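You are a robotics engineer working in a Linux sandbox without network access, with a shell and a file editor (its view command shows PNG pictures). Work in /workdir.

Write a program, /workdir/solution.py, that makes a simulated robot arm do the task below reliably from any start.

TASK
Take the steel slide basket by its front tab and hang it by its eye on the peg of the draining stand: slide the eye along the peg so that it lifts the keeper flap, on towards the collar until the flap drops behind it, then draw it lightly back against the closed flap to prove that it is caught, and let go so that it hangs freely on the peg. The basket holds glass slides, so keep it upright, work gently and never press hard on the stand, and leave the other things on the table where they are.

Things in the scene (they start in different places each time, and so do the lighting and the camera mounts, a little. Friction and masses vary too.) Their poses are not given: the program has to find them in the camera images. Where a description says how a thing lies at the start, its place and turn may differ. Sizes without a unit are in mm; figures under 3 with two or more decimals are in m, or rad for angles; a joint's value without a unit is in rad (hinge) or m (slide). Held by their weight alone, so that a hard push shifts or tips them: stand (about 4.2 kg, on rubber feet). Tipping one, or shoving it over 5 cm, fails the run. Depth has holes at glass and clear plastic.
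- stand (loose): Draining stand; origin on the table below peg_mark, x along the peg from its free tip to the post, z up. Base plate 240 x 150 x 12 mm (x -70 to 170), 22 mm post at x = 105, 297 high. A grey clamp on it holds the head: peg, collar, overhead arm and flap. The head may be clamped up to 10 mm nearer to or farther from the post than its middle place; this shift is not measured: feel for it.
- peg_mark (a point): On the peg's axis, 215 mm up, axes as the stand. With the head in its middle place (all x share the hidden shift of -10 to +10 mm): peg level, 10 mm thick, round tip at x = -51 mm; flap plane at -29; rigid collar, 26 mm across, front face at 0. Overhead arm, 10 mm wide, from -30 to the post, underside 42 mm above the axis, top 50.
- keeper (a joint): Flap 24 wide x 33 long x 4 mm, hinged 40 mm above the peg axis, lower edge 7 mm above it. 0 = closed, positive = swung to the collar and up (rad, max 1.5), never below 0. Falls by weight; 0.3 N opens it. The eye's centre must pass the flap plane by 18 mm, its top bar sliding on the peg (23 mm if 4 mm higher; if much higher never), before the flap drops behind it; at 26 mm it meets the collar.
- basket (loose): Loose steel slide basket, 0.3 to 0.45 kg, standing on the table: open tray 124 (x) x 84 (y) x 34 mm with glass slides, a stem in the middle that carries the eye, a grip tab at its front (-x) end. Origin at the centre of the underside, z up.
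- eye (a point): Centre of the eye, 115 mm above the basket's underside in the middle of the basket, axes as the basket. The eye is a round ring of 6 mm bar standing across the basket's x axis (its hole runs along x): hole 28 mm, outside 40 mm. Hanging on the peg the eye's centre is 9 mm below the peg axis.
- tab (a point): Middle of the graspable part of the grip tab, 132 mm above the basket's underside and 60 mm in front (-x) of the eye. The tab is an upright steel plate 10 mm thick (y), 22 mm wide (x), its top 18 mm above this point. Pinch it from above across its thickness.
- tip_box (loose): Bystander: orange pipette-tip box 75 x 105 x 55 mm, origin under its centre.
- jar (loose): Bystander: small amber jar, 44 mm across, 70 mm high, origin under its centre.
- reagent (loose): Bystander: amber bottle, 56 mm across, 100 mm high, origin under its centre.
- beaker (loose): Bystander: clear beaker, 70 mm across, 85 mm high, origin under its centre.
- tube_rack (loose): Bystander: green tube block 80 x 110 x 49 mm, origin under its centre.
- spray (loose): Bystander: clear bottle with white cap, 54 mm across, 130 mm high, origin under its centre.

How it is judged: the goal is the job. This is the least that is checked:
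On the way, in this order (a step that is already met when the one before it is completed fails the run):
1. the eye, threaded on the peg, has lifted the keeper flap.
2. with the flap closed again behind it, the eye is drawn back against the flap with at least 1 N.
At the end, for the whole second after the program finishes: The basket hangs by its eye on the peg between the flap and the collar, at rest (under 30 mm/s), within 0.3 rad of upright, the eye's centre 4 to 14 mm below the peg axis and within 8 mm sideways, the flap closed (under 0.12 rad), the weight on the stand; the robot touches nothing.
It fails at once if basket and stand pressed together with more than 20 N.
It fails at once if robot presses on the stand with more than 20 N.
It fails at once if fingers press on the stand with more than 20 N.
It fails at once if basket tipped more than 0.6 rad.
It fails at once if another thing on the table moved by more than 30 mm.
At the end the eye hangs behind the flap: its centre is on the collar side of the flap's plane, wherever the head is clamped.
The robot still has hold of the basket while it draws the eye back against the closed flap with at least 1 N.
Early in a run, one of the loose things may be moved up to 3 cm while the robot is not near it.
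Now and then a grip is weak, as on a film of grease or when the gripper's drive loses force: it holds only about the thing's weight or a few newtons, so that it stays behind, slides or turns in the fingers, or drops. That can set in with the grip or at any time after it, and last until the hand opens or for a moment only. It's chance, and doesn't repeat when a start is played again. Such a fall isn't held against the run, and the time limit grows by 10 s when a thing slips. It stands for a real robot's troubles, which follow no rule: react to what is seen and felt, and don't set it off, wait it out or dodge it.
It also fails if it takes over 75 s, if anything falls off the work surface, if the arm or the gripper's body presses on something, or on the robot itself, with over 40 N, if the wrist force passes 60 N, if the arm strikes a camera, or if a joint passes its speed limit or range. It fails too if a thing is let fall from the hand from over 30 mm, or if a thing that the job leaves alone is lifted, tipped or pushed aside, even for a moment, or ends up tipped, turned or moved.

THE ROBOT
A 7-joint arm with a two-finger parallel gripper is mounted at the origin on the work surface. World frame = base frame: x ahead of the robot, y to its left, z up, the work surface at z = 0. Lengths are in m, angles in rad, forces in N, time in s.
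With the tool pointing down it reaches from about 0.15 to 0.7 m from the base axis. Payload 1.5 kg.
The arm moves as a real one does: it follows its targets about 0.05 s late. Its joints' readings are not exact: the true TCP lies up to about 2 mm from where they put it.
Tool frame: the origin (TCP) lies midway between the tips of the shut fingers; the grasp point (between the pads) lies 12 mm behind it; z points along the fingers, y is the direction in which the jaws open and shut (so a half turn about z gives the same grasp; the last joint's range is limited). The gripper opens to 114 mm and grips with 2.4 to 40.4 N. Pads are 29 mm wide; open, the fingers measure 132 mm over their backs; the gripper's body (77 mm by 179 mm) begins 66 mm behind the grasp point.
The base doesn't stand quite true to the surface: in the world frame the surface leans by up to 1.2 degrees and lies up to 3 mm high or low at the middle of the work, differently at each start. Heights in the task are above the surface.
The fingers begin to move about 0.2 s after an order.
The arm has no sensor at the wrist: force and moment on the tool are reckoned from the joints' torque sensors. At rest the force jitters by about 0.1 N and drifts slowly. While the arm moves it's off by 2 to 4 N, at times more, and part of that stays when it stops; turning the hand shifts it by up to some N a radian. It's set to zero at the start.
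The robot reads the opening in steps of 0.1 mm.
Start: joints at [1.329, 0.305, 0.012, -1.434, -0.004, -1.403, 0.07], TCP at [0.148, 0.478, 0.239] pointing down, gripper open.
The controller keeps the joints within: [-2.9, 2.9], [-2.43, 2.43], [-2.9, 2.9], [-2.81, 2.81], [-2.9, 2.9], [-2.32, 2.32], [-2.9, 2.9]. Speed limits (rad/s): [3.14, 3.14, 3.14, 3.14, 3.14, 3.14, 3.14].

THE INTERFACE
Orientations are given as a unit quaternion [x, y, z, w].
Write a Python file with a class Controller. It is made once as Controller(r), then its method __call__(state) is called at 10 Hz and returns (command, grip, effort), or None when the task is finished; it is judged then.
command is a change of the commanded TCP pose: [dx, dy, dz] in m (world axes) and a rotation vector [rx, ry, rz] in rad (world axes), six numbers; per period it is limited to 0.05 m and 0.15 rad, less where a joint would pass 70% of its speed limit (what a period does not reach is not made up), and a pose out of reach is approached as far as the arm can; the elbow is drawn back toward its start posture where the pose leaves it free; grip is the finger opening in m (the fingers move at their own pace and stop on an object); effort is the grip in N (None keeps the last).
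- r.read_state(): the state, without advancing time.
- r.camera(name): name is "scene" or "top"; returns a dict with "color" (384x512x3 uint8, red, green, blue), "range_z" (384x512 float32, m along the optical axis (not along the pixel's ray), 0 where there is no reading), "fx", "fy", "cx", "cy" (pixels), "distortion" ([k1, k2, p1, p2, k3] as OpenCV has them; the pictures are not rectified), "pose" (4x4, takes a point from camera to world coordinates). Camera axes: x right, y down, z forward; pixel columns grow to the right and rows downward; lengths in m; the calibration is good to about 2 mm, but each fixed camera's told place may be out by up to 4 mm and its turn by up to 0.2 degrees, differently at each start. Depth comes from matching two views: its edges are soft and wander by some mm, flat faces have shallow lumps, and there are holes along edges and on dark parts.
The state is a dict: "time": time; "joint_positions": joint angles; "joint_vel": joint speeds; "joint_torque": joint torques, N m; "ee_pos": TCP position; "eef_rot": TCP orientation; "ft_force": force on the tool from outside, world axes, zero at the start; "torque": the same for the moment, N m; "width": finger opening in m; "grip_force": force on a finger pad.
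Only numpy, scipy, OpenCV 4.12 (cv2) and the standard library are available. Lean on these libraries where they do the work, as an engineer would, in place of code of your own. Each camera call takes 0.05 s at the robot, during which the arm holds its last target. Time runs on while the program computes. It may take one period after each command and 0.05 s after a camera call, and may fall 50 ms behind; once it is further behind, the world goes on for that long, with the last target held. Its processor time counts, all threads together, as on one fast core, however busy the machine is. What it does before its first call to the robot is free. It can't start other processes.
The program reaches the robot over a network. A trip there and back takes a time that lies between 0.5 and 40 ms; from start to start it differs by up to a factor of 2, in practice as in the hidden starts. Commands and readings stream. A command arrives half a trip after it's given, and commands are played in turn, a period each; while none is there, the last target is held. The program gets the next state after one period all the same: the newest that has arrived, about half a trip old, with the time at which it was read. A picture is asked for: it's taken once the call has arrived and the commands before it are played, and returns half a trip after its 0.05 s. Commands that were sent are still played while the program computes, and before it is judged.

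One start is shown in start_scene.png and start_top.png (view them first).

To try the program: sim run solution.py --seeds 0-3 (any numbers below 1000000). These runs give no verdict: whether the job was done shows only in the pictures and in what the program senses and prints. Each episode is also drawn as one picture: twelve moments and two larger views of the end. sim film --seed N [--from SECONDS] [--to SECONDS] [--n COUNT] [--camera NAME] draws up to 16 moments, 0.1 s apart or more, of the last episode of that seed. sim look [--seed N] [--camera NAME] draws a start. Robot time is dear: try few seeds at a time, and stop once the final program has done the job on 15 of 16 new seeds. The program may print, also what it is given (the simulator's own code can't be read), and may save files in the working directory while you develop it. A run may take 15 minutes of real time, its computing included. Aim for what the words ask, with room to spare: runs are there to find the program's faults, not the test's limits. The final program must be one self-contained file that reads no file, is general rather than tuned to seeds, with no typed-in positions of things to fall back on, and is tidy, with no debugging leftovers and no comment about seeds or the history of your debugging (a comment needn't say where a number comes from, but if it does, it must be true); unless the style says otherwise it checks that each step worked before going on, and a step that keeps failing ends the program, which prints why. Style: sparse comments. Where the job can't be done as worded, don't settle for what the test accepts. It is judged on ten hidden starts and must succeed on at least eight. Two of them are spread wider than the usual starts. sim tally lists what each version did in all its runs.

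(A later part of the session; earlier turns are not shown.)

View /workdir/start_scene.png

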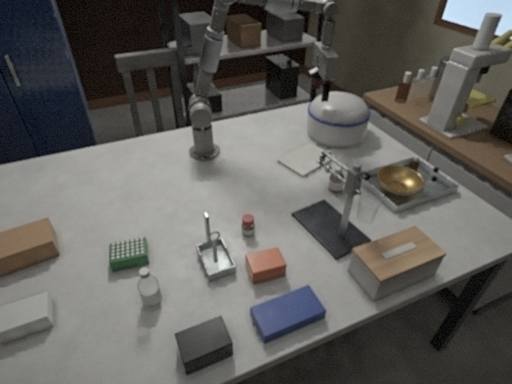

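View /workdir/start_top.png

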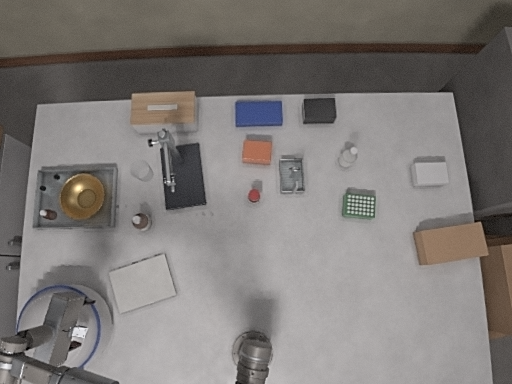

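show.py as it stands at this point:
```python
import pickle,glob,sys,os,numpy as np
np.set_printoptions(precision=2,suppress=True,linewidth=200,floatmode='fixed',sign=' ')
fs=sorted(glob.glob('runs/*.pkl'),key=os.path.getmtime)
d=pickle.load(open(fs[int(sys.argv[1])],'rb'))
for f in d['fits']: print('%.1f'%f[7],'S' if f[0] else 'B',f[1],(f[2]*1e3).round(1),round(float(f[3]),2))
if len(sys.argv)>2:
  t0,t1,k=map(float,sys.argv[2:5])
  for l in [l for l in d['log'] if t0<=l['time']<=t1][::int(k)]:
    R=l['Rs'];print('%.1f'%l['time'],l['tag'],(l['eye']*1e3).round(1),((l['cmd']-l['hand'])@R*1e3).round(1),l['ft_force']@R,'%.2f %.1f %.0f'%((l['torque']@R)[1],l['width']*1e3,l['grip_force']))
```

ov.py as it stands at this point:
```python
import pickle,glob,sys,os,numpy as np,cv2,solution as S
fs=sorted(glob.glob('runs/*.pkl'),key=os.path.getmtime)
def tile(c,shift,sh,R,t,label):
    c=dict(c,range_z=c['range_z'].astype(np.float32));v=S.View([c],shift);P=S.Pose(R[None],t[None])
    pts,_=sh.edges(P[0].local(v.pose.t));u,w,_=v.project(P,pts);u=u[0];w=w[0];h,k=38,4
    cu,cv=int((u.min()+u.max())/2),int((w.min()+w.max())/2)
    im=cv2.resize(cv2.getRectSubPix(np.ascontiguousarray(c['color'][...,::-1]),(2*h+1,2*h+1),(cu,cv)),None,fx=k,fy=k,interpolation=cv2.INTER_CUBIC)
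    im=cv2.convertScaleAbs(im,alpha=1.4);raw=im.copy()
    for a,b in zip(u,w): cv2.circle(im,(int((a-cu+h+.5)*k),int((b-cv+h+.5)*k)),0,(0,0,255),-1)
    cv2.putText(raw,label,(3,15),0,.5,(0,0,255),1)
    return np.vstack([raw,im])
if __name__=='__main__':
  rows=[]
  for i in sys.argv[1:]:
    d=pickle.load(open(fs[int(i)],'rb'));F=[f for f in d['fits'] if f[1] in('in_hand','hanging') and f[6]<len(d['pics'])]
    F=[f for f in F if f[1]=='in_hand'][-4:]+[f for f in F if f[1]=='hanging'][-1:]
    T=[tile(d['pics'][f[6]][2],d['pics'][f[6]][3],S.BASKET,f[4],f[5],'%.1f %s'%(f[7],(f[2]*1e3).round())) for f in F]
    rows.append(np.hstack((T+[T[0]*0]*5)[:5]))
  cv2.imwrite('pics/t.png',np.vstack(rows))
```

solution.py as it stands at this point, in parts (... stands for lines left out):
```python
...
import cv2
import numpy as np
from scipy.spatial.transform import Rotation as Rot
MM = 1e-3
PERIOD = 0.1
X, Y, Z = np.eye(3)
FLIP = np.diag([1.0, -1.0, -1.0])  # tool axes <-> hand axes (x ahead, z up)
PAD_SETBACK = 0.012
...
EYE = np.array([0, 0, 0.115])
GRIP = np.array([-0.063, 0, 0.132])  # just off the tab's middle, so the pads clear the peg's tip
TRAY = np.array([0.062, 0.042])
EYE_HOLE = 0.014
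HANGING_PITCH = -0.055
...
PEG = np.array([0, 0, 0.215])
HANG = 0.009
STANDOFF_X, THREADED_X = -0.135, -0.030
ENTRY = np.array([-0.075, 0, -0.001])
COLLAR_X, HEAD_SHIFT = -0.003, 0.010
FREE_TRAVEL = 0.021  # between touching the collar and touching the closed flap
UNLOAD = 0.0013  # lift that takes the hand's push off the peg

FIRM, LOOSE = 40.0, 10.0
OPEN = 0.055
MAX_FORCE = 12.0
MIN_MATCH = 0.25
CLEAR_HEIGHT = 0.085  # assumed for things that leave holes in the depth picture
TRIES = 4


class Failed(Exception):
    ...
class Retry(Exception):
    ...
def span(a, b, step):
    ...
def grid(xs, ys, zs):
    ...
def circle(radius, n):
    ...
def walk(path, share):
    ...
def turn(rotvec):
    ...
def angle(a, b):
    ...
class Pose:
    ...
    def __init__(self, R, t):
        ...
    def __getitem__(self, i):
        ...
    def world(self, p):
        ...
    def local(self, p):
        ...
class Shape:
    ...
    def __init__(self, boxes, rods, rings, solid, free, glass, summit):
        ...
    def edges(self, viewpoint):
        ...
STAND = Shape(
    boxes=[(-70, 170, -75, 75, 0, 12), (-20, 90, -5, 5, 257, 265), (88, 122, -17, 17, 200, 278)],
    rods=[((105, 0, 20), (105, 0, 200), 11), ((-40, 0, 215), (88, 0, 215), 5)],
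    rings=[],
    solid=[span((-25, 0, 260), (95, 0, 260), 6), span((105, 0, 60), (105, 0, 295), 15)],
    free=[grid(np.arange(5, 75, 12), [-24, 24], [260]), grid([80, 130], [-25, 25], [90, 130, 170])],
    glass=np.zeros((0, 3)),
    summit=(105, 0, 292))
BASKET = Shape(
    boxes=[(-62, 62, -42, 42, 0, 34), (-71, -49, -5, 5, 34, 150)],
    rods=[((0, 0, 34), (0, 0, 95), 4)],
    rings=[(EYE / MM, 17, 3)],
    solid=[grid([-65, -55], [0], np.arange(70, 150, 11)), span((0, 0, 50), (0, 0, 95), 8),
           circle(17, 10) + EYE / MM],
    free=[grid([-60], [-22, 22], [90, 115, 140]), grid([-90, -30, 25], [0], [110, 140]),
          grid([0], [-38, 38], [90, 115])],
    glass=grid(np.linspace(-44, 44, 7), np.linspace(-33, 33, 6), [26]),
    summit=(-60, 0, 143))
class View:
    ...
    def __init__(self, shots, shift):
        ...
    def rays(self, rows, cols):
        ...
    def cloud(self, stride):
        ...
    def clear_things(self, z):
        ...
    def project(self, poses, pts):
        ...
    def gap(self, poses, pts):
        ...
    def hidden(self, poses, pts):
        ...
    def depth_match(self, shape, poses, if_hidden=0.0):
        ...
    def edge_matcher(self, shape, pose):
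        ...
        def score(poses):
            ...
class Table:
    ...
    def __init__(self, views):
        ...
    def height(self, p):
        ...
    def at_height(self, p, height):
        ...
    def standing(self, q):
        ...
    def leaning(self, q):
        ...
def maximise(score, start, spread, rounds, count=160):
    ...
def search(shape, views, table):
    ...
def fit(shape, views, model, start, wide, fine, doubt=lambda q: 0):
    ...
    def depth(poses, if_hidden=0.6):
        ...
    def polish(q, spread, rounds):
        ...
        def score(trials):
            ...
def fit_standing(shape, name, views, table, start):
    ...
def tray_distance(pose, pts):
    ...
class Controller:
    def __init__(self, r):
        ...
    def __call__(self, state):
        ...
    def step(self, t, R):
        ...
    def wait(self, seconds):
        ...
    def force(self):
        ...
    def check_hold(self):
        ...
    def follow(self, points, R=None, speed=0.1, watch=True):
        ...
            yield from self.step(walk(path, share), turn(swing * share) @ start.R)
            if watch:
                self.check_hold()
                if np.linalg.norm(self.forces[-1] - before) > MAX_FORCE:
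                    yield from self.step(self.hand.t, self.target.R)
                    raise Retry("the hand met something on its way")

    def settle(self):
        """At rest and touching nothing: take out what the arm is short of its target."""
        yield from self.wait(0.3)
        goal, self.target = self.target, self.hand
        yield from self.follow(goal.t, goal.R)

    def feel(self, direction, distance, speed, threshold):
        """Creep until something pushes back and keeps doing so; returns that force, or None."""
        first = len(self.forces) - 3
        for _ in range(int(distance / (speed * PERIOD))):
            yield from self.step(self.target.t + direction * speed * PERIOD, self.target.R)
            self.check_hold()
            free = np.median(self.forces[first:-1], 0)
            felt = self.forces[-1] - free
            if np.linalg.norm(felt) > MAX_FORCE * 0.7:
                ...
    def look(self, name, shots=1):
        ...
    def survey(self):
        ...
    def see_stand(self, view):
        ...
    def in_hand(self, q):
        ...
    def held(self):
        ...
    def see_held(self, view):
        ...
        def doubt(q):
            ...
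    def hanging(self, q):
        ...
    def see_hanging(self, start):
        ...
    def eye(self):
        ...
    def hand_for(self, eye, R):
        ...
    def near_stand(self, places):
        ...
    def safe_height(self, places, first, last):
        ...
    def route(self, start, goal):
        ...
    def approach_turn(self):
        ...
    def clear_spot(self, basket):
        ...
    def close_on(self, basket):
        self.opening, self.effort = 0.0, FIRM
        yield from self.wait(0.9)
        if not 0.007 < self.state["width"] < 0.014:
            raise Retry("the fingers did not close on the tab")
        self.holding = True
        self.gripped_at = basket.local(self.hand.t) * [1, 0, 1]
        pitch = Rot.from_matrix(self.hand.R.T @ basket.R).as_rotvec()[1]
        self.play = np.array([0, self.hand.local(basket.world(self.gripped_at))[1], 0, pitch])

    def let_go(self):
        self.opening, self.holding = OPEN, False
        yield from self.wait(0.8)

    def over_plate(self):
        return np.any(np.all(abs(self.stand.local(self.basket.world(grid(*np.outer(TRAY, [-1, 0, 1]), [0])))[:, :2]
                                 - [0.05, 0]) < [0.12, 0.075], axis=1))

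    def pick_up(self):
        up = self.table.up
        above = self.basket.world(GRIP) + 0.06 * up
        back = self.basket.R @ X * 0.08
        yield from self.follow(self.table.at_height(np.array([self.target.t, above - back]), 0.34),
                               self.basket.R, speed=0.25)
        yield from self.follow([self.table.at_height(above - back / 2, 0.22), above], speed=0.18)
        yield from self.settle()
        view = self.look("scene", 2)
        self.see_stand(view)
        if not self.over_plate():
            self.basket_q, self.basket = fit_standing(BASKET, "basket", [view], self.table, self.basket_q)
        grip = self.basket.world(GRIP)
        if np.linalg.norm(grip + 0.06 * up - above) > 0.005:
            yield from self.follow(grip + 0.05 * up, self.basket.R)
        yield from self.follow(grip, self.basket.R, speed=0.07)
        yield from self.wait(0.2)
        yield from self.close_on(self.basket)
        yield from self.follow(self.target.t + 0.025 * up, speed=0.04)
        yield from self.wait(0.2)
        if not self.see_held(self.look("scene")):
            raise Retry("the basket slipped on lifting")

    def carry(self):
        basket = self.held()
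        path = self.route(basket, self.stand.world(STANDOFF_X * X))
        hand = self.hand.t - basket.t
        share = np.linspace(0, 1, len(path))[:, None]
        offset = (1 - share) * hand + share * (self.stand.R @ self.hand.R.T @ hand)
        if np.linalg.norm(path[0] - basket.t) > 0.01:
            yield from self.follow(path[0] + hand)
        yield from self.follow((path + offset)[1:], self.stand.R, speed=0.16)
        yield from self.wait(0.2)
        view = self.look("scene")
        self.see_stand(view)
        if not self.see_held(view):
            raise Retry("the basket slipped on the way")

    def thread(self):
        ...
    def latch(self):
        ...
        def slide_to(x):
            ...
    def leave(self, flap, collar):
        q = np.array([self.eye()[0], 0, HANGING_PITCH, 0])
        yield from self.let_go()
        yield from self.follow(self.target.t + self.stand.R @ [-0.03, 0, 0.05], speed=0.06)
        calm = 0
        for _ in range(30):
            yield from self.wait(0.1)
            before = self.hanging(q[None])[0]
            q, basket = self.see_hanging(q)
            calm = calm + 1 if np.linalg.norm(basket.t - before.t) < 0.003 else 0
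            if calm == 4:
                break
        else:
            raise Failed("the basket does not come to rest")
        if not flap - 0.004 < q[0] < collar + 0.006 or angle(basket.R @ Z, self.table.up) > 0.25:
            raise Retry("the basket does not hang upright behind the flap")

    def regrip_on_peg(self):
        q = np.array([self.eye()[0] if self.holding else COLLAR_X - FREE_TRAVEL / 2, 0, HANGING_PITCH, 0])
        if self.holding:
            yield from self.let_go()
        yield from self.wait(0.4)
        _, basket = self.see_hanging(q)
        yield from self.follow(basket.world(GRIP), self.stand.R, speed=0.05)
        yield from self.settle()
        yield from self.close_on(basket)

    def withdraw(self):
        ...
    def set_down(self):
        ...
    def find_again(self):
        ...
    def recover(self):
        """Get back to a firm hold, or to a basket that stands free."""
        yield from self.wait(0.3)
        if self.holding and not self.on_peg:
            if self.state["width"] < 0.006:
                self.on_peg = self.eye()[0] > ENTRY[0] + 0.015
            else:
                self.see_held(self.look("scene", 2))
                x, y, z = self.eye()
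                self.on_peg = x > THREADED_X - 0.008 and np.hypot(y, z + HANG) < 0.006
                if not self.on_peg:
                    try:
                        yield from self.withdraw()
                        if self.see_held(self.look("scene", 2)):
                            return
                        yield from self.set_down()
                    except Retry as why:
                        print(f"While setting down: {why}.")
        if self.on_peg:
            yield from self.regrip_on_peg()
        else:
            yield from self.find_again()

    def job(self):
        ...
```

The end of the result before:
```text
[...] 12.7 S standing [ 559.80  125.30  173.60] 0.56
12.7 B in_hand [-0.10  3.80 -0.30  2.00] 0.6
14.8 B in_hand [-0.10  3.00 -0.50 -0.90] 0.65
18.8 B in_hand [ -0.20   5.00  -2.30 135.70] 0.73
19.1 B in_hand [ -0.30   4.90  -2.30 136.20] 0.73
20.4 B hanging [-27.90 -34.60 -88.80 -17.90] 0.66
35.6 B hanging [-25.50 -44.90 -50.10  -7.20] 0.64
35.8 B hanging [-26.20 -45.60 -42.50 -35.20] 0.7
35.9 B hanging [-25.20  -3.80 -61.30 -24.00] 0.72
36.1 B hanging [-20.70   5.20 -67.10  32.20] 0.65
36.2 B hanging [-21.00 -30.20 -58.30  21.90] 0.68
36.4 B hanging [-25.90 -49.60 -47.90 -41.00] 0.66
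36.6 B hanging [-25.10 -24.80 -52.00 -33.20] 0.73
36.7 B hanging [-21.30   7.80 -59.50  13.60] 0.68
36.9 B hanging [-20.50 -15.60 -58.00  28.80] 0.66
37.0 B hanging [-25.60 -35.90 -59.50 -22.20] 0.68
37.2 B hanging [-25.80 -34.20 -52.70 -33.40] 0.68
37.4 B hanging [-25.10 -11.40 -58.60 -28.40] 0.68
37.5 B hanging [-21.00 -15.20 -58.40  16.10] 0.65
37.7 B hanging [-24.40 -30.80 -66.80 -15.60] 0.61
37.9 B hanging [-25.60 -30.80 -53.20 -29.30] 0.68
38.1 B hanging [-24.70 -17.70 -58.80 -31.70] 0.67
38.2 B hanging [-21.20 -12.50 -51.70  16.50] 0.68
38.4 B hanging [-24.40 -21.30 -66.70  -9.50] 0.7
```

```bash
cd /workdir; sim film --seed 6 --from 3.6 --to 7.5 --n 16 --camera top; python3 show.py 2 4 9.5 1 | tr -s ' ' | grep -v ' [BS] '; cat > v11.py <<'E'
import pickle,glob,os,numpy as np,cv2,solution as S
from ov import tile
fs=sorted(glob.glob('runs/*.pkl'),key=os.path.getmtime);d=pickle.load(open(fs[2],'rb'))
F=[f for f in d['fits'] if not f[0]][2:8]
cv2.imwrite('pics/t.png',np.hstack([tile(d['pics'][f[6]][2],d['pics'][f[6]][3],S.BASKET,f[4],f[5],'%.1f'%f[7]) for f in F]))
for p in d['pics'][:5]: print(p[1],p[5],p[6])
E
python3 v11.py
```

View /workdir/pics/t.png

```text
picture: /workdir/pics/part_3_6.png
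4.0 pick_up/settle/wait [ 0.00 0.00 0.00] [-3.50 0.20 0.70] [ 0.45 -2.28 0.32] -0.03 55.0 0
4.1 pick_up/settle/follow [ 0.00 0.00 0.00] [-1.50 -1.10 0.60] [ 0.39 -1.15 0.28] -0.04 55.0 0
4.2 pick_up/settle/follow [ 0.00 0.00 0.00] [-3.80 -1.20 0.60] [ 1.89 -2.12 -0.31] -0.29 55.0 0
4.3 pick_up/follow [ 0.00 0.00 0.00] [-2.60 0.90 -2.60] [ 0.77 -1.96 -0.24] -0.14 55.0 0
4.7 pick_up/follow [ 0.00 0.00 0.00] [-1.90 2.60 -7.90] [ 0.30 -2.80 0.61] 0.01 55.0 0
4.8 pick_up/follow [ 0.00 0.00 0.00] [ -1.50 3.00 -12.80] [-0.65 -3.05 1.00] 0.19 55.0 0
4.8 pick_up/follow [ 0.00 0.00 0.00] [ -1.30 3.00 -17.30] [ 1.12 -1.65 1.07] -0.07 55.0 0
5.0 pick_up/follow [ 0.00 0.00 0.00] [ -1.00 3.20 -20.50] [ 0.40 -1.92 1.44] 0.03 55.0 0
5.0 pick_up/follow [ 0.00 0.00 0.00] [ -0.50 3.40 -19.50] [ 0.43 -2.91 0.15] -0.07 55.0 0
5.2 pick_up/follow [ 0.00 0.00 0.00] [ -0.50 3.40 -16.30] [ 1.16 -2.20 0.03] -0.13 55.0 0
5.2 pick_up/follow [ 0.00 0.00 0.00] [ -0.50 3.40 -11.60] [ 0.68 -1.65 1.47] 0.06 55.0 0
5.3 pick_up/follow [ 0.00 0.00 0.00] [-0.60 3.30 -6.20] [-0.98 -1.47 1.45] 0.33 55.0 0
5.5 pick_up/wait [ 0.00 0.00 0.00] [-0.70 3.30 -2.30] [ 0.70 -2.16 1.35] 0.06 55.0 0
5.5 pick_up/wait [ 0.00 0.00 0.00] [-0.90 3.30 -1.40] [ 0.37 -3.16 1.46] 0.08 55.0 0
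5.7 pick_up/close_on/wait [ 0.00 0.00 0.00] [-1.00 3.20 -1.10] [ 1.78 -3.25 1.10] -0.17 55.0 0
5.8 pick_up/close_on/wait [ 0.00 0.00 0.00] [-0.90 3.30 -0.60] [ 0.66 -1.92 1.35] 0.04 55.0 0
5.8 pick_up/close_on/wait [ 0.00 0.00 0.00] [-0.80 3.30 -0.20] [ 0.82 -2.54 0.50] -0.07 55.0 0
6.0 pick_up/close_on/wait [ 0.00 0.00 0.00] [-0.80 3.30 0.10] [ 1.22 -2.09 -0.07] -0.18 48.9 0
6.0 pick_up/close_on/wait [ 0.00 0.00 0.00] [-0.80 3.30 0.50] [ 0.91 -1.19 -0.10] -0.16 38.1 0
6.2 pick_up/close_on/wait [ 0.00 0.00 0.00] [-0.80 3.30 0.40] [ 1.69 -0.89 0.53] -0.19 26.9 0
6.2 pick_up/close_on/wait [ 0.00 0.00 0.00] [-0.80 3.30 -0.30] [ 1.40 -0.62 1.08] -0.09 15.6 0
6.3 pick_up/close_on/wait [ 0.00 0.00 0.00] [-0.40 4.60 -0.40] [-0.32 -1.48 -0.81] 0.05 9.6 40
6.5 pick_up/close_on/wait [ 0.00 0.00 0.00] [-0.60 4.60 -0.60] [-0.59 -3.87 -1.76] 0.08 9.6 40
6.5 pick_up/follow [ 51.80 404.20 -100.00] [-0.50 3.90 0.50] [-0.79 -3.23 -2.57] 0.04 9.6 40
6.7 pick_up/follow [ 51.90 404.70 -99.60] [-0.60 3.50 3.70] [ 0.07 -2.75 -3.93] -0.08 9.6 40
6.8 pick_up/follow [ 51.80 405.20 -98.40] [-0.50 3.20 7.50] [ 0.73 -2.48 -3.44] -0.12 9.6 40
6.8 pick_up/follow [ 50.50 405.40 -94.80] [ 0.70 3.10 9.30] [ 0.59 -2.19 -3.59] -0.09 9.6 40
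7.0 pick_up/follow [ 50.80 405.80 -88.40] [ 0.40 2.80 8.00] [ 0.96 -1.90 -3.04] -0.13 9.6 40
7.0 pick_up/follow [ 51.70 405.80 -82.10] [-0.40 2.80 5.30] [-1.26 -2.46 -3.09] 0.23 9.6 40
7.2 pick_up/follow [ 51.40 405.30 -77.50] [-0.10 3.20 1.80] [ 0.55 -3.22 -3.03] -0.03 9.6 40
7.2 pick_up/wait [ 50.40 404.50 -75.00] [ 0.80 3.90 -0.80] [ 0.32 -1.91 -2.47] 0.01 9.6 40
7.3 pick_up/wait [ 51.50 404.90 -74.20] [-0.20 3.60 -1.50] [ 0.42 -2.21 -2.60] 0.01 9.6 40
7.5 recover/recover/wait [ 23.50 400.50 -89.90] [-0.30 3.50 -1.40] [ 0.77 -2.39 -3.05] -0.05 9.6 40
7.6 recover/recover/wait [ 23.90 400.70 -89.80] [-0.70 3.40 -1.50] [ 0.88 -2.44 -2.59] -0.03 9.6 40
7.7 recover/recover/wait [ 24.10 400.80 -89.50] [-0.90 3.30 -1.70] [ 1.23 -1.56 -2.26] -0.04 9.6 40
7.8 recover/recover/set_down/follow [ 24.80 400.00 -89.80] [-3.00 3.00 -2.70] [ 1.19 -1.75 -3.03] -0.12 9.6 40
8.2 recover/recover/set_down/follow [ 25.00 400.30 -89.40] [-8.40 2.50 -5.50] [-0.54 -2.85 -3.08] 0.15 9.9 10
8.2 recover/recover/set_down/follow [ 24.30 400.40 -90.50] [-14.90 2.20 -8.10] [ 2.60 -1.93 -4.95] -0.49 9.9 10
8.3 recover/recover/set_down/follow [ 18.00 398.90 -93.40] [-16.70 3.50 -9.90] [ 2.26 -2.13 -1.74] -0.43 9.9 10
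8.4 recover/recover/set_down/follow [ 9.60 398.40 -98.00] [-15.40 3.70 -10.00] [ 0.82 -2.36 -1.91] -0.23 9.9 10
8.6 recover/recover/set_down/follow [ 1.00 399.10 -102.90] [-11.50 2.70 -8.60] [ 1.50 -2.00 -1.53] -0.29 9.9 10
8.7 recover/recover/set_down/follow [ -7.00 400.20 -107.40] [-5.20 1.30 -5.40] [ 0.72 -1.28 -2.11] -0.28 9.9 10
8.8 recover/recover/find_again/let_go/wait [ 0.00 0.00 0.00] [-1.50 1.80 -2.70] [ 1.06 -2.07 -0.29] -0.15 9.9 10
8.8 recover/recover/find_again/let_go/wait [ 0.00 0.00 0.00] [-0.60 2.10 -2.00] [-0.03 -2.60 0.03] 0.03 9.9 10
8.9 recover/recover/find_again/let_go/wait [ 0.00 0.00 0.00] [-0.60 2.10 -2.00] [ 0.34 -2.38 -0.06] -0.05 9.9 10
9.1 recover/recover/find_again/let_go/wait [ 0.00 0.00 0.00] [-0.60 2.40 -2.20] [ 1.05 -1.76 0.49] -0.11 16.0 0
9.2 recover/recover/find_again/let_go/wait [ 0.00 0.00 0.00] [-0.90 3.00 -2.10] [ 0.62 -2.49 0.26] -0.07 26.7 0
9.2 recover/recover/find_again/let_go/wait [ 0.00 0.00 0.00] [-1.10 3.50 -1.90] [ 0.87 -3.76 -0.17] -0.16 37.9 0
9.3 recover/recover/find_again/let_go/wait [ 0.00 0.00 0.00] [-1.00 3.40 -1.80] [ 1.28 -4.24 -0.50] -0.23 49.3 0
9.4 recover/recover/find_again/let_go/wait [ 0.00 0.00 0.00] [-1.00 3.40 -1.70] [ 1.56 -4.88 -0.66] -0.30 54.3 0
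0.0 [0.14396562 0.47886901 0.25023555] None
0.0 [0.14396562 0.47886901 0.25023555] None
4.3167 [0.50851158 0.25315056 0.19877312] None
7.45 [0.50513264 0.25030188 0.16442486] [-0.06270464 -0.          0.13270518]
7.8083 [0.50593621 0.25069475 0.16488387] [-0.06270464 -0.          0.13270518]
```

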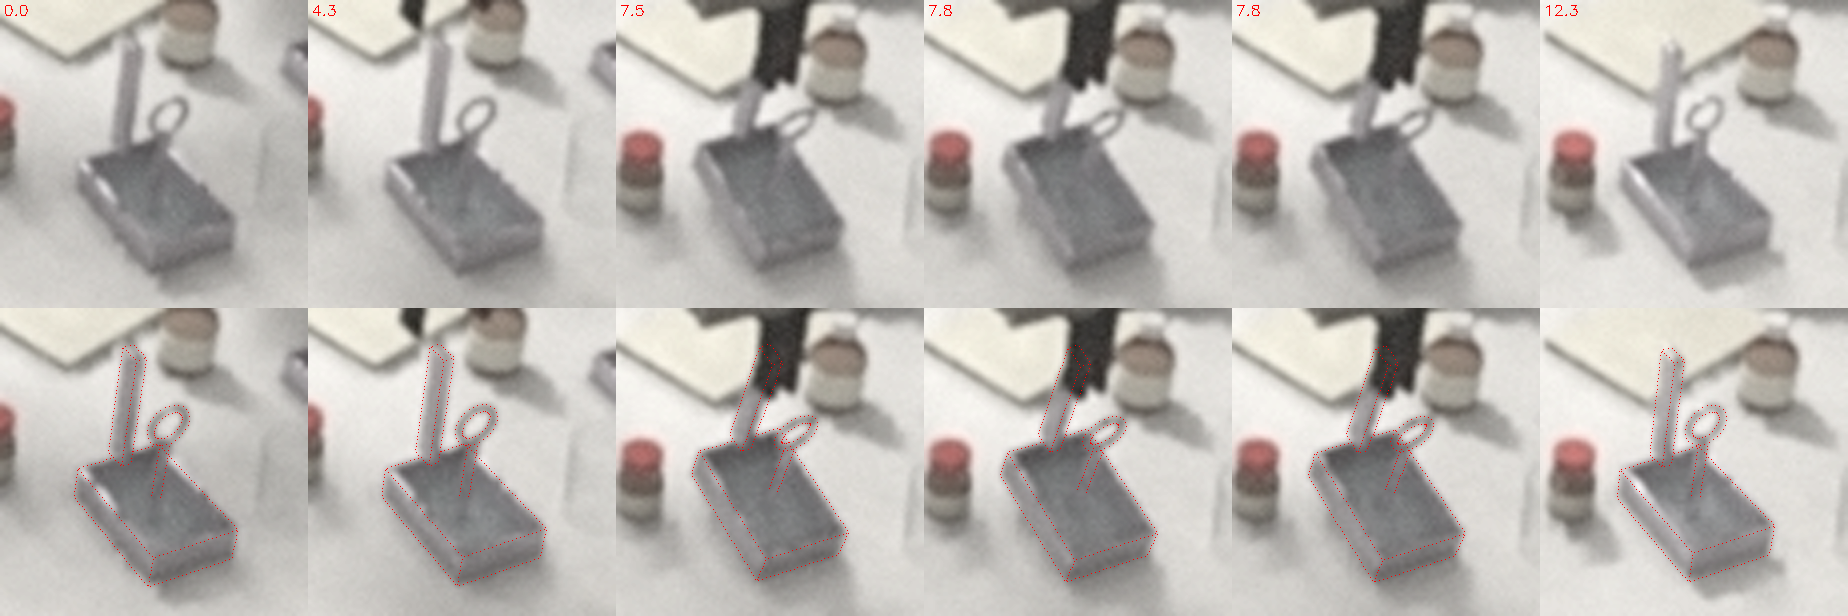

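```bash
cd /workdir; python3 - <<'E'
s=open('solution.py').read()
def rep(a,b):
    global s
    assert s.count(a)==1,(s.count(a),a)
    s=s.replace(a,b)
def between(a,b,new):
    global s
    i=s.index(a);j=s.index(b,i);s=s[:i]+new+s[j:]
between("    def settle(","    def feel(",'''    def settle(self):
        """Touching nothing, come to rest and take out what the arm is short of its target."""
        recent = []
        while len(recent) < 3 or (np.ptp(recent[-3:], axis=0).max() > 0.0005 and len(recent) < 10):
            yield from self.wait(PERIOD)
            recent.append(self.hand.t)
        goal, self.target = self.target, self.hand
        yield from self.follow(goal.t, goal.R)

''')
between("    def pick_up(","        yield from self.close_on(self.basket)",'''    def see_basket(self):
        """Look again, in case it has been moved; returns where to grip it."""
        if not self.over_plate():
            self.basket_q, self.basket = fit_standing(BASKET, "basket", [self.look("scene", 2)], self.table, self.basket_q)
        return self.basket.world(GRIP)

    def pick_up(self):
        up = self.table.up
        above = self.basket.world(GRIP) + 0.06 * up
        back = self.basket.R @ X * 0.08
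        self.opening = WIDE
        yield from self.follow(self.table.at_height(np.array([self.target.t, above - back]), 0.34),
                               self.basket.R, speed=0.25)
        yield from self.follow([self.table.at_height(above - back / 2, 0.22), above], speed=0.18)
        grip = self.see_basket()
        yield from self.follow([grip + 0.045 * up, grip], self.basket.R, speed=0.07)
        yield from self.settle()
        grip = self.see_basket()
        if np.linalg.norm(grip - self.target.t) > 0.002:
            yield from self.follow(grip, self.basket.R, speed=0.04)
''')
rep("OPEN = 0.055\n","OPEN, WIDE = 0.055, 0.085\n")
rep('''        yield from self.wait(0.9)
        if not 0.007''','''        yield from self.wait(0.3)
        for _ in range(12):
            width = self.state["width"]
            yield from self.wait(PERIOD)
            if width < 0.02 and abs(width - self.state["width"]) < 0.0005:
                break
        if not 0.007''')
rep('''        basket = self.held()
        path = self.route(''','''        self.see_stand(self.look("scene"))
        basket = self.held()
        path = self.route(''')
rep('''        view = self.look("scene")
        self.see_stand(view)
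        if not self.see_held(view):''','''        view = self.look("scene", 2)
        self.see_stand(view)
        if not self.see_held(view):''')
rep("yield from self.follow(basket.world(GRIP), self.stand.R, speed=0.05)","camera_error = self.play[1] * Y\n        yield from self.follow(basket.world(GRIP - camera_error), self.stand.R, speed=0.05)")
rep("for _ in range(30):","for _ in range(50):")
rep('''        self.opening, self.holding = OPEN, False
''','''        self.opening, self.holding = max(self.opening, OPEN), False
''')
open('solution.py','w').write(s)
E
sed -n '/^class Controller/,$p' solution.py
```

```text
class Controller:
    def __init__(self, r):
        self.r = r
        self.opening, self.effort = OPEN, FIRM
        self.forces = []
        self.shift = {"top": np.zeros(3), "scene": np.zeros(3)}
        self.holding = self.on_peg = False
        self.steps = self.job()

    def __call__(self, state):
        self.state = state
        self.forces.append(np.array(state["ft_force"]))
        R = Rot.from_quat(state["eef_rot"]).as_matrix() @ FLIP
        self.hand = Pose(R, np.array(state["ee_pos"]) + R @ Z * PAD_SETBACK)
        try:
            command = next(self.steps)
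        except StopIteration:
            print("Done: the basket hangs on the peg behind the flap.")
            return None
        except (Failed, Retry) as why:
            print(f"Stopped: {why}.")
            return None
        return command, self.opening, self.effort

    # Motion; poses are those of the grasp point, in hand axes

    def step(self, t, R):
        old, self.target = self.target, Pose(R, t)
        tip = -PAD_SETBACK * Z
        yield np.r_[self.target.world(tip) - old.world(tip), Rot.from_matrix(R @ old.R.T).as_rotvec()]

    def wait(self, seconds):
        for _ in range(round(seconds / PERIOD)):
            yield from self.step(self.target.t, self.target.R)

    def force(self):
        return np.mean(self.forces[-3:], 0)

    def check_hold(self):
        if self.holding and self.state["width"] < 0.006:
            raise Retry("the tab slipped out of the fingers")

    def follow(self, points, R=None, speed=0.1, watch=True):
        """Move smoothly through the points while turning to R."""
        start = self.target
        path = np.vstack([start.t, points])
        length = np.linalg.norm(np.diff(path, axis=0), axis=1).sum()
        swing = Rot.from_matrix((start.R if R is None else R) @ start.R.T).as_rotvec()
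        seconds = max(length / speed, np.linalg.norm(swing) / 0.7, min(2.5 * length ** 0.5, 0.8), 0.2)
        before = self.force()
        for share in (1 - np.cos(np.linspace(0, np.pi, int(np.ceil(seconds / PERIOD)) + 1)[1:])) / 2:
            yield from self.step(walk(path, share), turn(swing * share) @ start.R)
            if watch:
                self.check_hold()
                if np.linalg.norm(self.forces[-1] - before) > MAX_FORCE:
                    yield from self.step(self.hand.t, self.target.R)
                    raise Retry("the hand met something on its way")

    def settle(self):
        """Touching nothing, come to rest and take out what the arm is short of its target."""
        recent = []
        while len(recent) < 3 or (np.ptp(recent[-3:], axis=0).max() > 0.0005 and len(recent) < 10):
            yield from self.wait(PERIOD)
            recent.append(self.hand.t)
        goal, self.target = self.target, self.hand
        yield from self.follow(goal.t, goal.R)

    def feel(self, direction, distance, speed, threshold):
        """Creep until something pushes back and keeps doing so; returns that force, or None."""
        first = len(self.forces) - 3
        for _ in range(int(distance / (speed * PERIOD))):
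            yield from self.step(self.target.t + direction * speed * PERIOD, self.target.R)
            self.check_hold()
            free = np.median(self.forces[first:-1], 0)
            felt = self.forces[-1] - free
            if np.linalg.norm(felt) > MAX_FORCE * 0.7:
                return np.linalg.norm(felt)
            if -felt @ direction > threshold:
                yield from self.wait(0.4)
                push = (free - self.force()) @ direction
                if push > threshold:
                    return push
        return None

    # Seeing

    def look(self, name, shots=1):
        return View([self.r.camera(name) for _ in range(shots)], self.shift[name])

    def survey(self):
        """Find table, stand and basket, make the cameras agree, and map what else stands about."""
        top, scene = self.look("top", 2), self.look("scene", 2)
        self.table = table = Table([top, scene])
        seen = []
        for shape, name in ((STAND, "stand"), (BASKET, "basket")):
            q, _ = fit_standing(shape, name, [top, scene], table, search(shape, [top, scene], table))
            seen.append([fit_standing(shape, name, [view], table, q)[0] for view in (top, scene)])
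        by_top, by_scene = np.swapaxes(seen, 0, 1)
        if abs(by_top - by_scene)[:, :2].max() > 0.02:
            raise Retry("the cameras disagree")
        gap = (by_top - by_scene).mean(0) * [1, 1, 0]
        self.shift["scene"], self.shift["top"] = 0.65 * gap, -0.35 * gap
        self.stand_q, self.basket_q = places = by_scene + self.shift["scene"]
        self.stand, self.basket = table.standing(places)

        solid, clear = top.cloud(2), top.clear_things(CLEAR_HEIGHT / 2)
        height = np.r_[Table([top]).height(solid), np.full(len(clear), CLEAR_HEIGHT)]
        pts = table.at_height(np.vstack([solid, clear]) + self.shift["top"], height)
        x, y, _ = self.stand.local(pts).T
        self.clutter = pts[(height > 0.022) & (height < 0.2) & (np.linalg.norm(pts[:, :2], axis=1) < 0.9)
                           & (tray_distance(self.basket, pts) > 0.015)
                           & ~((abs(x - 0.05) < 0.135) & (abs(y) < 0.09))]

    def see_stand(self, view):
        self.stand_q, self.stand = fit_standing(STAND, "stand", [view], self.table, self.stand_q)

    def in_hand(self, q):
        """Basket poses from rows of x, y, z shift and pitch in the fingers."""
        R = self.hand.R @ turn(q[:, 3:] * Y)
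        return Pose(R, self.hand.world(q[:, :3]) - R @ self.gripped_at)

    def held(self):
        return self.in_hand(self.play[None])[0]

    def see_held(self, view):
        """Measure how the basket sits in the fingers; True if it has not slipped."""
        def doubt(q):
            x, y, z, pitch = (q - self.play).T
            slipped = 1 - np.exp(-(x / 0.002) ** 2 - (z / 0.006) ** 2 - (pitch / 0.025) ** 2)
            poses = self.in_hand(q)
            lowest = self.table.height(poses.t) - TRAY[0] * abs(poses.R[:, :, 0] @ self.table.up)
            return 0.15 * slipped + 0.01 * ((y / 0.002) ** 2 + (x / 0.01) ** 2 + (np.minimum(lowest, 0) / 0.002) ** 2)

        self.play, _, match = fit(BASKET, [view], self.in_hand, self.play,
                                  [0.008, 0.001, 0.012, 0.25], [0.003, 0.002, 0.004, 0.04], doubt)
        if match < MIN_MATCH / 2:
            raise Failed("the basket cannot be seen in the hand")
        return np.all(abs(self.play[[0, 2, 3]]) < [0.005, 0.007, 0.08])

    def hanging(self, q):
        """Basket poses from rows of place along the peg, roll, pitch and yaw."""
        R = self.stand.R @ turn(q[:, 1:])
        bearing = self.stand.world(PEG + q[:, :1] * X + (EYE_HOLE - HANG) * Z)
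        return Pose(R, bearing - R @ (EYE + EYE_HOLE * Z))

    def see_hanging(self, start):
        q, pose, match = fit(BASKET, [self.look("scene")], self.hanging, start,
                             [0.01, 0.03, 0.08, 0.08], [0.004, 0.02, 0.04, 0.05],
                             lambda q: 0.1 * (1 - np.exp(-((q[:, 2] - HANGING_PITCH) / 0.04) ** 2)))
        if match < MIN_MATCH / 2:
            self.on_peg = False
            raise Retry("the basket is not on the peg")
        return q, pose

    def eye(self):
        """The held eye's centre, measured from the peg mark in the stand's axes."""
        return self.stand.local(self.held().world(EYE)) - PEG

    def hand_for(self, eye, R):
        """Where the hand, turned to R, must be to put the eye there."""
        return self.stand.world(PEG + eye) - R @ self.hand.local(self.held().world(EYE))

    # Routes

    def near_stand(self, places):
        x, y, _ = self.stand.local(places).T
        return (x > STANDOFF_X + 0.01) & (abs(y) < 0.17)

    def safe_height(self, places, first, last):
        """How high the tray must be to pass through the places while turning from first to last."""
        swing = Rot.from_matrix(last @ first.T).as_rotvec() * np.linspace(0, 1, len(places))[:, None]
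        distance = np.array([tray_distance(Pose(R, p), self.clutter) for R, p in zip(turn(swing) @ first, places)])
        least = distance.min(0)
        # Near misses count, as a thing may have been moved since it was mapped.
        close = (least < 0.045) & (least < distance[0] - 0.003) | (least == 0)
        needed = self.table.height(self.clutter) + np.where(least < 0.015, 0.05, 0.012)
        return needed[close].max(initial=0)

    def route(self, start, goal):
        """A curve for the basket's underside, as low as the things on the table allow."""
        s = np.linspace(0, 1, 25)[:, None]
        options = []
        for first, last in ((0, 0), (0.1, 0), (0.2, 0), (0.2, 0.1), (0.3, 0.1), (0.3, 0.2)):
            a, b = start.world(-first * X), goal - self.stand.R @ X * last
            curve = (1 - s) ** 3 * start.t + 3 * s * (1 - s) * ((1 - s) * a + s * b) + s ** 3 * goal
            path = walk(curve, s[:, 0])
            height = max(0.03, self.safe_height(path, start.R, self.stand.R))
            cramped = self.near_stand(path).sum() + (np.linalg.norm(path[:, :2], axis=1) < 0.3).sum()
            options.append((height + 0.05 * (first + last) + cramped, self.table.at_height(path, height)))
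        return min(options, key=lambda o: o[0])[1]

    def approach_turn(self):
        """The hand's turn for threading: square to the stand, unless the tray would graze something."""
        eyes = np.vstack([span(self.eye(), ENTRY, 0.01), span(ENTRY, [THREADED_X, 0, ENTRY[2]], 0.006)])
        shares = np.minimum(np.arange(len(eyes)) / len(span(self.eye(), ENTRY, 0.01)), 1)
        options = []
        for yaw, pitch, _ in grid([0, -0.15, 0.15, -0.3, 0.3], [0, 0.1, 0.2], [0]):
            room = 0.015
            for eye, share in zip(eyes, shares):
                R = self.stand.R @ turn(share * (yaw * Z + pitch * Y))
                tray = Pose(R, self.stand.world(PEG + eye) - R @ EYE)
                below = np.maximum(-tray.local(self.clutter)[:, 2], 0)
                room = np.hypot(tray_distance(tray, self.clutter), below).min(initial=room)
            options.append((room - 0.01 * abs(yaw) - 0.02 * pitch, room, R))
        _, room, R = max(options, key=lambda option: option[0])
        if room < 0.002:
            raise Failed("something tall stands in front of the peg")
        return R

    def clear_spot(self, basket):
        """The nearest place on the table with room to set the basket down."""
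        spots = self.table.at_height(basket.t + grid(*[np.arange(-0.3, 0.3, 0.02)] * 2, [0]), 0)
        reach = np.linalg.norm(spots[:, :2], axis=1)
        spots = spots[~self.near_stand(spots) & (reach > 0.3) & (reach < 0.65)]
        for spot in spots[np.argsort(np.linalg.norm(spots - basket.t, axis=1))]:
            if tray_distance(Pose(basket.R, spot), self.clutter).min(initial=1) > 0.035:
                return spot
        raise Failed("there is no room to set the basket down")

    # The job

    def close_on(self, basket):
        self.opening, self.effort = 0.0, FIRM
        yield from self.wait(0.3)
        for _ in range(12):
            width = self.state["width"]
            yield from self.wait(PERIOD)
            if width < 0.02 and abs(width - self.state["width"]) < 0.0005:
                break
        if not 0.007 < self.state["width"] < 0.014:
            raise Retry("the fingers did not close on the tab")
        self.holding = True
        self.gripped_at = basket.local(self.hand.t) * [1, 0, 1]
        pitch = Rot.from_matrix(self.hand.R.T @ basket.R).as_rotvec()[1]
        self.play = np.array([0, self.hand.local(basket.world(self.gripped_at))[1], 0, pitch])

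    def let_go(self):
        self.opening, self.holding = max(self.opening, OPEN), False
        yield from self.wait(0.8)

    def over_plate(self):
        return np.any(np.all(abs(self.stand.local(self.basket.world(grid(*np.outer(TRAY, [-1, 0, 1]), [0])))[:, :2]
                                 - [0.05, 0]) < [0.12, 0.075], axis=1))

    def see_basket(self):
        """Look again, in case it has been moved; returns where to grip it."""
        if not self.over_plate():
            self.basket_q, self.basket = fit_standing(BASKET, "basket", [self.look("scene", 2)], self.table, self.basket_q)
        return self.basket.world(GRIP)

    def pick_up(self):
        up = self.table.up
        above = self.basket.world(GRIP) + 0.06 * up
        back = self.basket.R @ X * 0.08
        self.opening = WIDE
        yield from self.follow(self.table.at_height(np.array([self.target.t, above - back]), 0.34),
                               self.basket.R, speed=0.25)
        yield from self.follow([self.table.at_height(above - back / 2, 0.22), above], speed=0.18)
        grip = self.see_basket()
        yield from self.follow([grip + 0.045 * up, grip], self.basket.R, speed=0.07)
        yield from self.settle()
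        grip = self.see_basket()
        if np.linalg.norm(grip - self.target.t) > 0.002:
            yield from self.follow(grip, self.basket.R, speed=0.04)
        yield from self.close_on(self.basket)
        yield from self.follow(self.target.t + 0.025 * up, speed=0.04)
        yield from self.wait(0.2)
        if not self.see_held(self.look("scene")):
            raise Retry("the basket slipped on lifting")

    def carry(self):
        self.see_stand(self.look("scene"))
        basket = self.held()
        path = self.route(basket, self.stand.world(STANDOFF_X * X))
        hand = self.hand.t - basket.t
        share = np.linspace(0, 1, len(path))[:, None]
        offset = (1 - share) * hand + share * (self.stand.R @ self.hand.R.T @ hand)
        if np.linalg.norm(path[0] - basket.t) > 0.01:
            yield from self.follow(path[0] + hand)
        yield from self.follow((path + offset)[1:], self.stand.R, speed=0.16)
        yield from self.wait(0.2)
        view = self.look("scene", 2)
        self.see_stand(view)
        if not self.see_held(view):
            raise Retry("the basket slipped on the way")

    def thread(self):
        R = self.approach_turn()
        yield from self.follow(self.hand_for(ENTRY, R), R, speed=0.07)
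        yield from self.settle()
        if not self.see_held(self.look("scene", 2)):
            raise Retry("the basket slipped in front of the peg")
        yield from self.follow(self.hand_for(ENTRY, R), R)
        ahead = self.stand.R @ X
        if (yield from self.feel(ahead, THREADED_X - ENTRY[0], 0.014, 3.5)):
            yield from self.follow(self.hand.t - 0.01 * ahead, watch=False)
            raise Retry("the eye met the tip of the peg")
        yield from self.follow(self.hand_for([THREADED_X, 0, ENTRY[2]], self.stand.R), self.stand.R, speed=0.02)
        yield from self.wait(0.2)
        if not self.see_held(self.look("scene")):
            raise Retry("the basket slipped while being threaded")
        if not (yield from self.feel(-self.table.up, 0.016, 0.005, 2.5)):
            raise Retry("the peg was not felt in the eye")
        if abs(self.eye()[2] + HANG) > 0.006:
            raise Retry("the eye came to rest at the wrong height")
        self.on_peg = True

    def latch(self):
        """Slide the eye on to the collar, then draw it back against the flap; returns the two stops."""
        ahead = self.stand.R @ X
        x, y, z = self.eye() + UNLOAD * Z

        def slide_to(x):
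            yield from self.follow(self.hand_for([x, y, z], self.stand.R), self.stand.R, speed=0.012, watch=False)

        yield from slide_to(x)
        yield from self.wait(0.5)
        if not (yield from self.feel(ahead, COLLAR_X + HEAD_SHIFT + 0.008 - x, 0.007, 3.0)):
            raise Retry("the collar was not felt")
        collar = self.eye()[0]
        yield from slide_to(collar - 0.008)
        if collar < COLLAR_X - HEAD_SHIFT - 0.007:
            raise Retry("the eye stuck short of the collar")
        yield from self.wait(0.2)
        pull = yield from self.feel(-ahead, FREE_TRAVEL - 0.001, 0.005, 2.8)
        flap = self.eye()[0]
        yield from slide_to((collar + flap) / 2)
        if not pull or abs(collar - flap - FREE_TRAVEL) > 0.006:
            raise Retry("the flap did not catch the eye")
        print(f"The flap held {pull:.1f} N, {(collar - flap) / MM:.0f} mm from the collar.")
        yield from self.wait(0.4)
        yield from self.feel(-self.table.up, 0.004, 0.004, 1.5)
        return flap, collar

    def leave(self, flap, collar):
        q = np.array([self.eye()[0], 0, HANGING_PITCH, 0])
        yield from self.let_go()
        yield from self.follow(self.target.t + self.stand.R @ [-0.03, 0, 0.05], speed=0.06)
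        calm = 0
        for _ in range(50):
            yield from self.wait(0.1)
            before = self.hanging(q[None])[0]
            q, basket = self.see_hanging(q)
            calm = calm + 1 if np.linalg.norm(basket.t - before.t) < 0.003 else 0
            if calm == 4:
                break
        else:
            raise Failed("the basket does not come to rest")
        if not flap - 0.004 < q[0] < collar + 0.006 or angle(basket.R @ Z, self.table.up) > 0.25:
            raise Retry("the basket does not hang upright behind the flap")

    def regrip_on_peg(self):
        q = np.array([self.eye()[0] if self.holding else COLLAR_X - FREE_TRAVEL / 2, 0, HANGING_PITCH, 0])
        if self.holding:
            yield from self.let_go()
        yield from self.wait(0.4)
        _, basket = self.see_hanging(q)
        camera_error = self.play[1] * Y
        yield from self.follow(basket.world(GRIP - camera_error), self.stand.R, speed=0.05)
        yield from self.settle()
        yield from self.close_on(basket)

    def withdraw(self):
        if self.near_stand(self.held().t):
            x = self.stand.local(self.hand.world(-GRIP))[0]
            yield from self.follow(self.target.t + self.stand.R @ X * min(0, STANDOFF_X - x), speed=0.06)
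            yield from self.wait(0.2)

    def set_down(self):
        up, pitch = self.table.up, self.play[3]
        level = Rot.align_vectors([up, self.hand.R @ X], [Z, X], [np.inf, 1])[0].as_matrix()
        low_edge = np.copysign(TRAY[0], pitch) * X
        edge = self.held().world(low_edge)
        drop = self.table.height(edge)
        if drop > 0.015:
            here = Pose(level, self.table.at_height(edge - level @ low_edge, 0))
            spot = self.clear_spot(here)
            rise = max(0, self.safe_height(np.linspace(here.t, spot, 10), level, level) - drop)
            yield from self.follow(self.target.t + rise * up + np.outer([0, 1], spot - here.t), speed=0.12)
            yield from self.follow(self.target.t - max(0, drop + rise - 0.02) * up, speed=0.08)
            yield from self.wait(0.2)
        if drop > 0.004:
            yield from self.feel(-up, min(drop, 0.02) + 0.012, 0.012, 2.0)

        # A loose grip lets the tab turn in the fingers while the tray rocks down about its low edge.
        self.effort = LOOSE
        edge = self.held().world(low_edge)
        arc = edge + turn(np.linspace(0, -pitch, 8)[:, None] * (level @ Y)) @ (self.target.t - edge)
        yield from self.follow(arc[1:], speed=0.06)

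    def find_again(self):
        """Take the hand out of the cameras' way and look for the basket."""
        yield from self.let_go()
        back = self.target.t - self.stand.R @ X * 0.02
        aside = turn(Z * -0.6 * np.sign(back[1])) @ back * [1, 1, 0]
        aside *= 0.3 / np.linalg.norm(aside)
        yield from self.follow([back, self.table.at_height(back, 0.3), self.table.at_height(aside, 0.34)], speed=0.2)
        yield from self.wait(0.2)
        views = [self.look("top"), self.look("scene")]
        self.basket_q, self.basket = fit_standing(BASKET, "basket", views, self.table, search(BASKET, views, self.table))
        if self.over_plate():
            q, self.basket, _ = fit(BASKET, views, self.table.leaning, np.r_[self.basket_q, 0.006, 0, 0],
                                    [0.005, 0.005, 0.05, 0.005, 0.06, 0.06], [0.003, 0.003, 0.04, 0.003, 0.04, 0.04])
            x, y, _ = self.stand.local(self.basket.world(GRIP))
            if x > -0.11 and abs(y) < 0.12:
                raise Failed("the basket lies under the stand's head, out of the hand's reach")
        if self.basket.R[:2, 0] @ self.basket.t[:2] < 0:
            raise Failed("the basket's tab faces away from the robot")

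    def recover(self):
        """Get back to a firm hold, or to a basket that stands free."""
        yield from self.wait(0.3)
        if self.holding and not self.on_peg:
            if self.state["width"] < 0.006:
                self.on_peg = self.eye()[0] > ENTRY[0] + 0.015
            else:
                self.see_held(self.look("scene", 2))
                x, y, z = self.eye()
                self.on_peg = x > THREADED_X - 0.008 and np.hypot(y, z + HANG) < 0.006
                if not self.on_peg:
                    try:
                        yield from self.withdraw()
                        if self.see_held(self.look("scene", 2)):
                            return
                        yield from self.set_down()
                    except Retry as why:
                        print(f"While setting down: {why}.")
        if self.on_peg:
            yield from self.regrip_on_peg()
        else:
            yield from self.find_again()

    def job(self):
        self.target = self.hand
        for tries_left in reversed(range(TRIES)):
            try:
                self.survey()
                break
            except Retry:
                if not tries_left:
                    raise
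                yield from self.wait(0.3)
        for attempt in range(TRIES):
            try:
                if attempt:
                    yield from self.recover()
                if not self.holding:
                    yield from self.pick_up()
                if not self.on_peg:
                    yield from self.carry()
                    yield from self.thread()
                stops = yield from self.latch()
                yield from self.leave(*stops)
                return
            except Retry as why:
                print(f"Attempt {attempt + 1}: {why}.")
        if self.holding and not self.on_peg and self.state["width"] > 0.006:
            yield from self.withdraw()
            yield from self.set_down()
        yield from self.let_go()
        raise Failed(f"no success in {TRIES} attempts")
```

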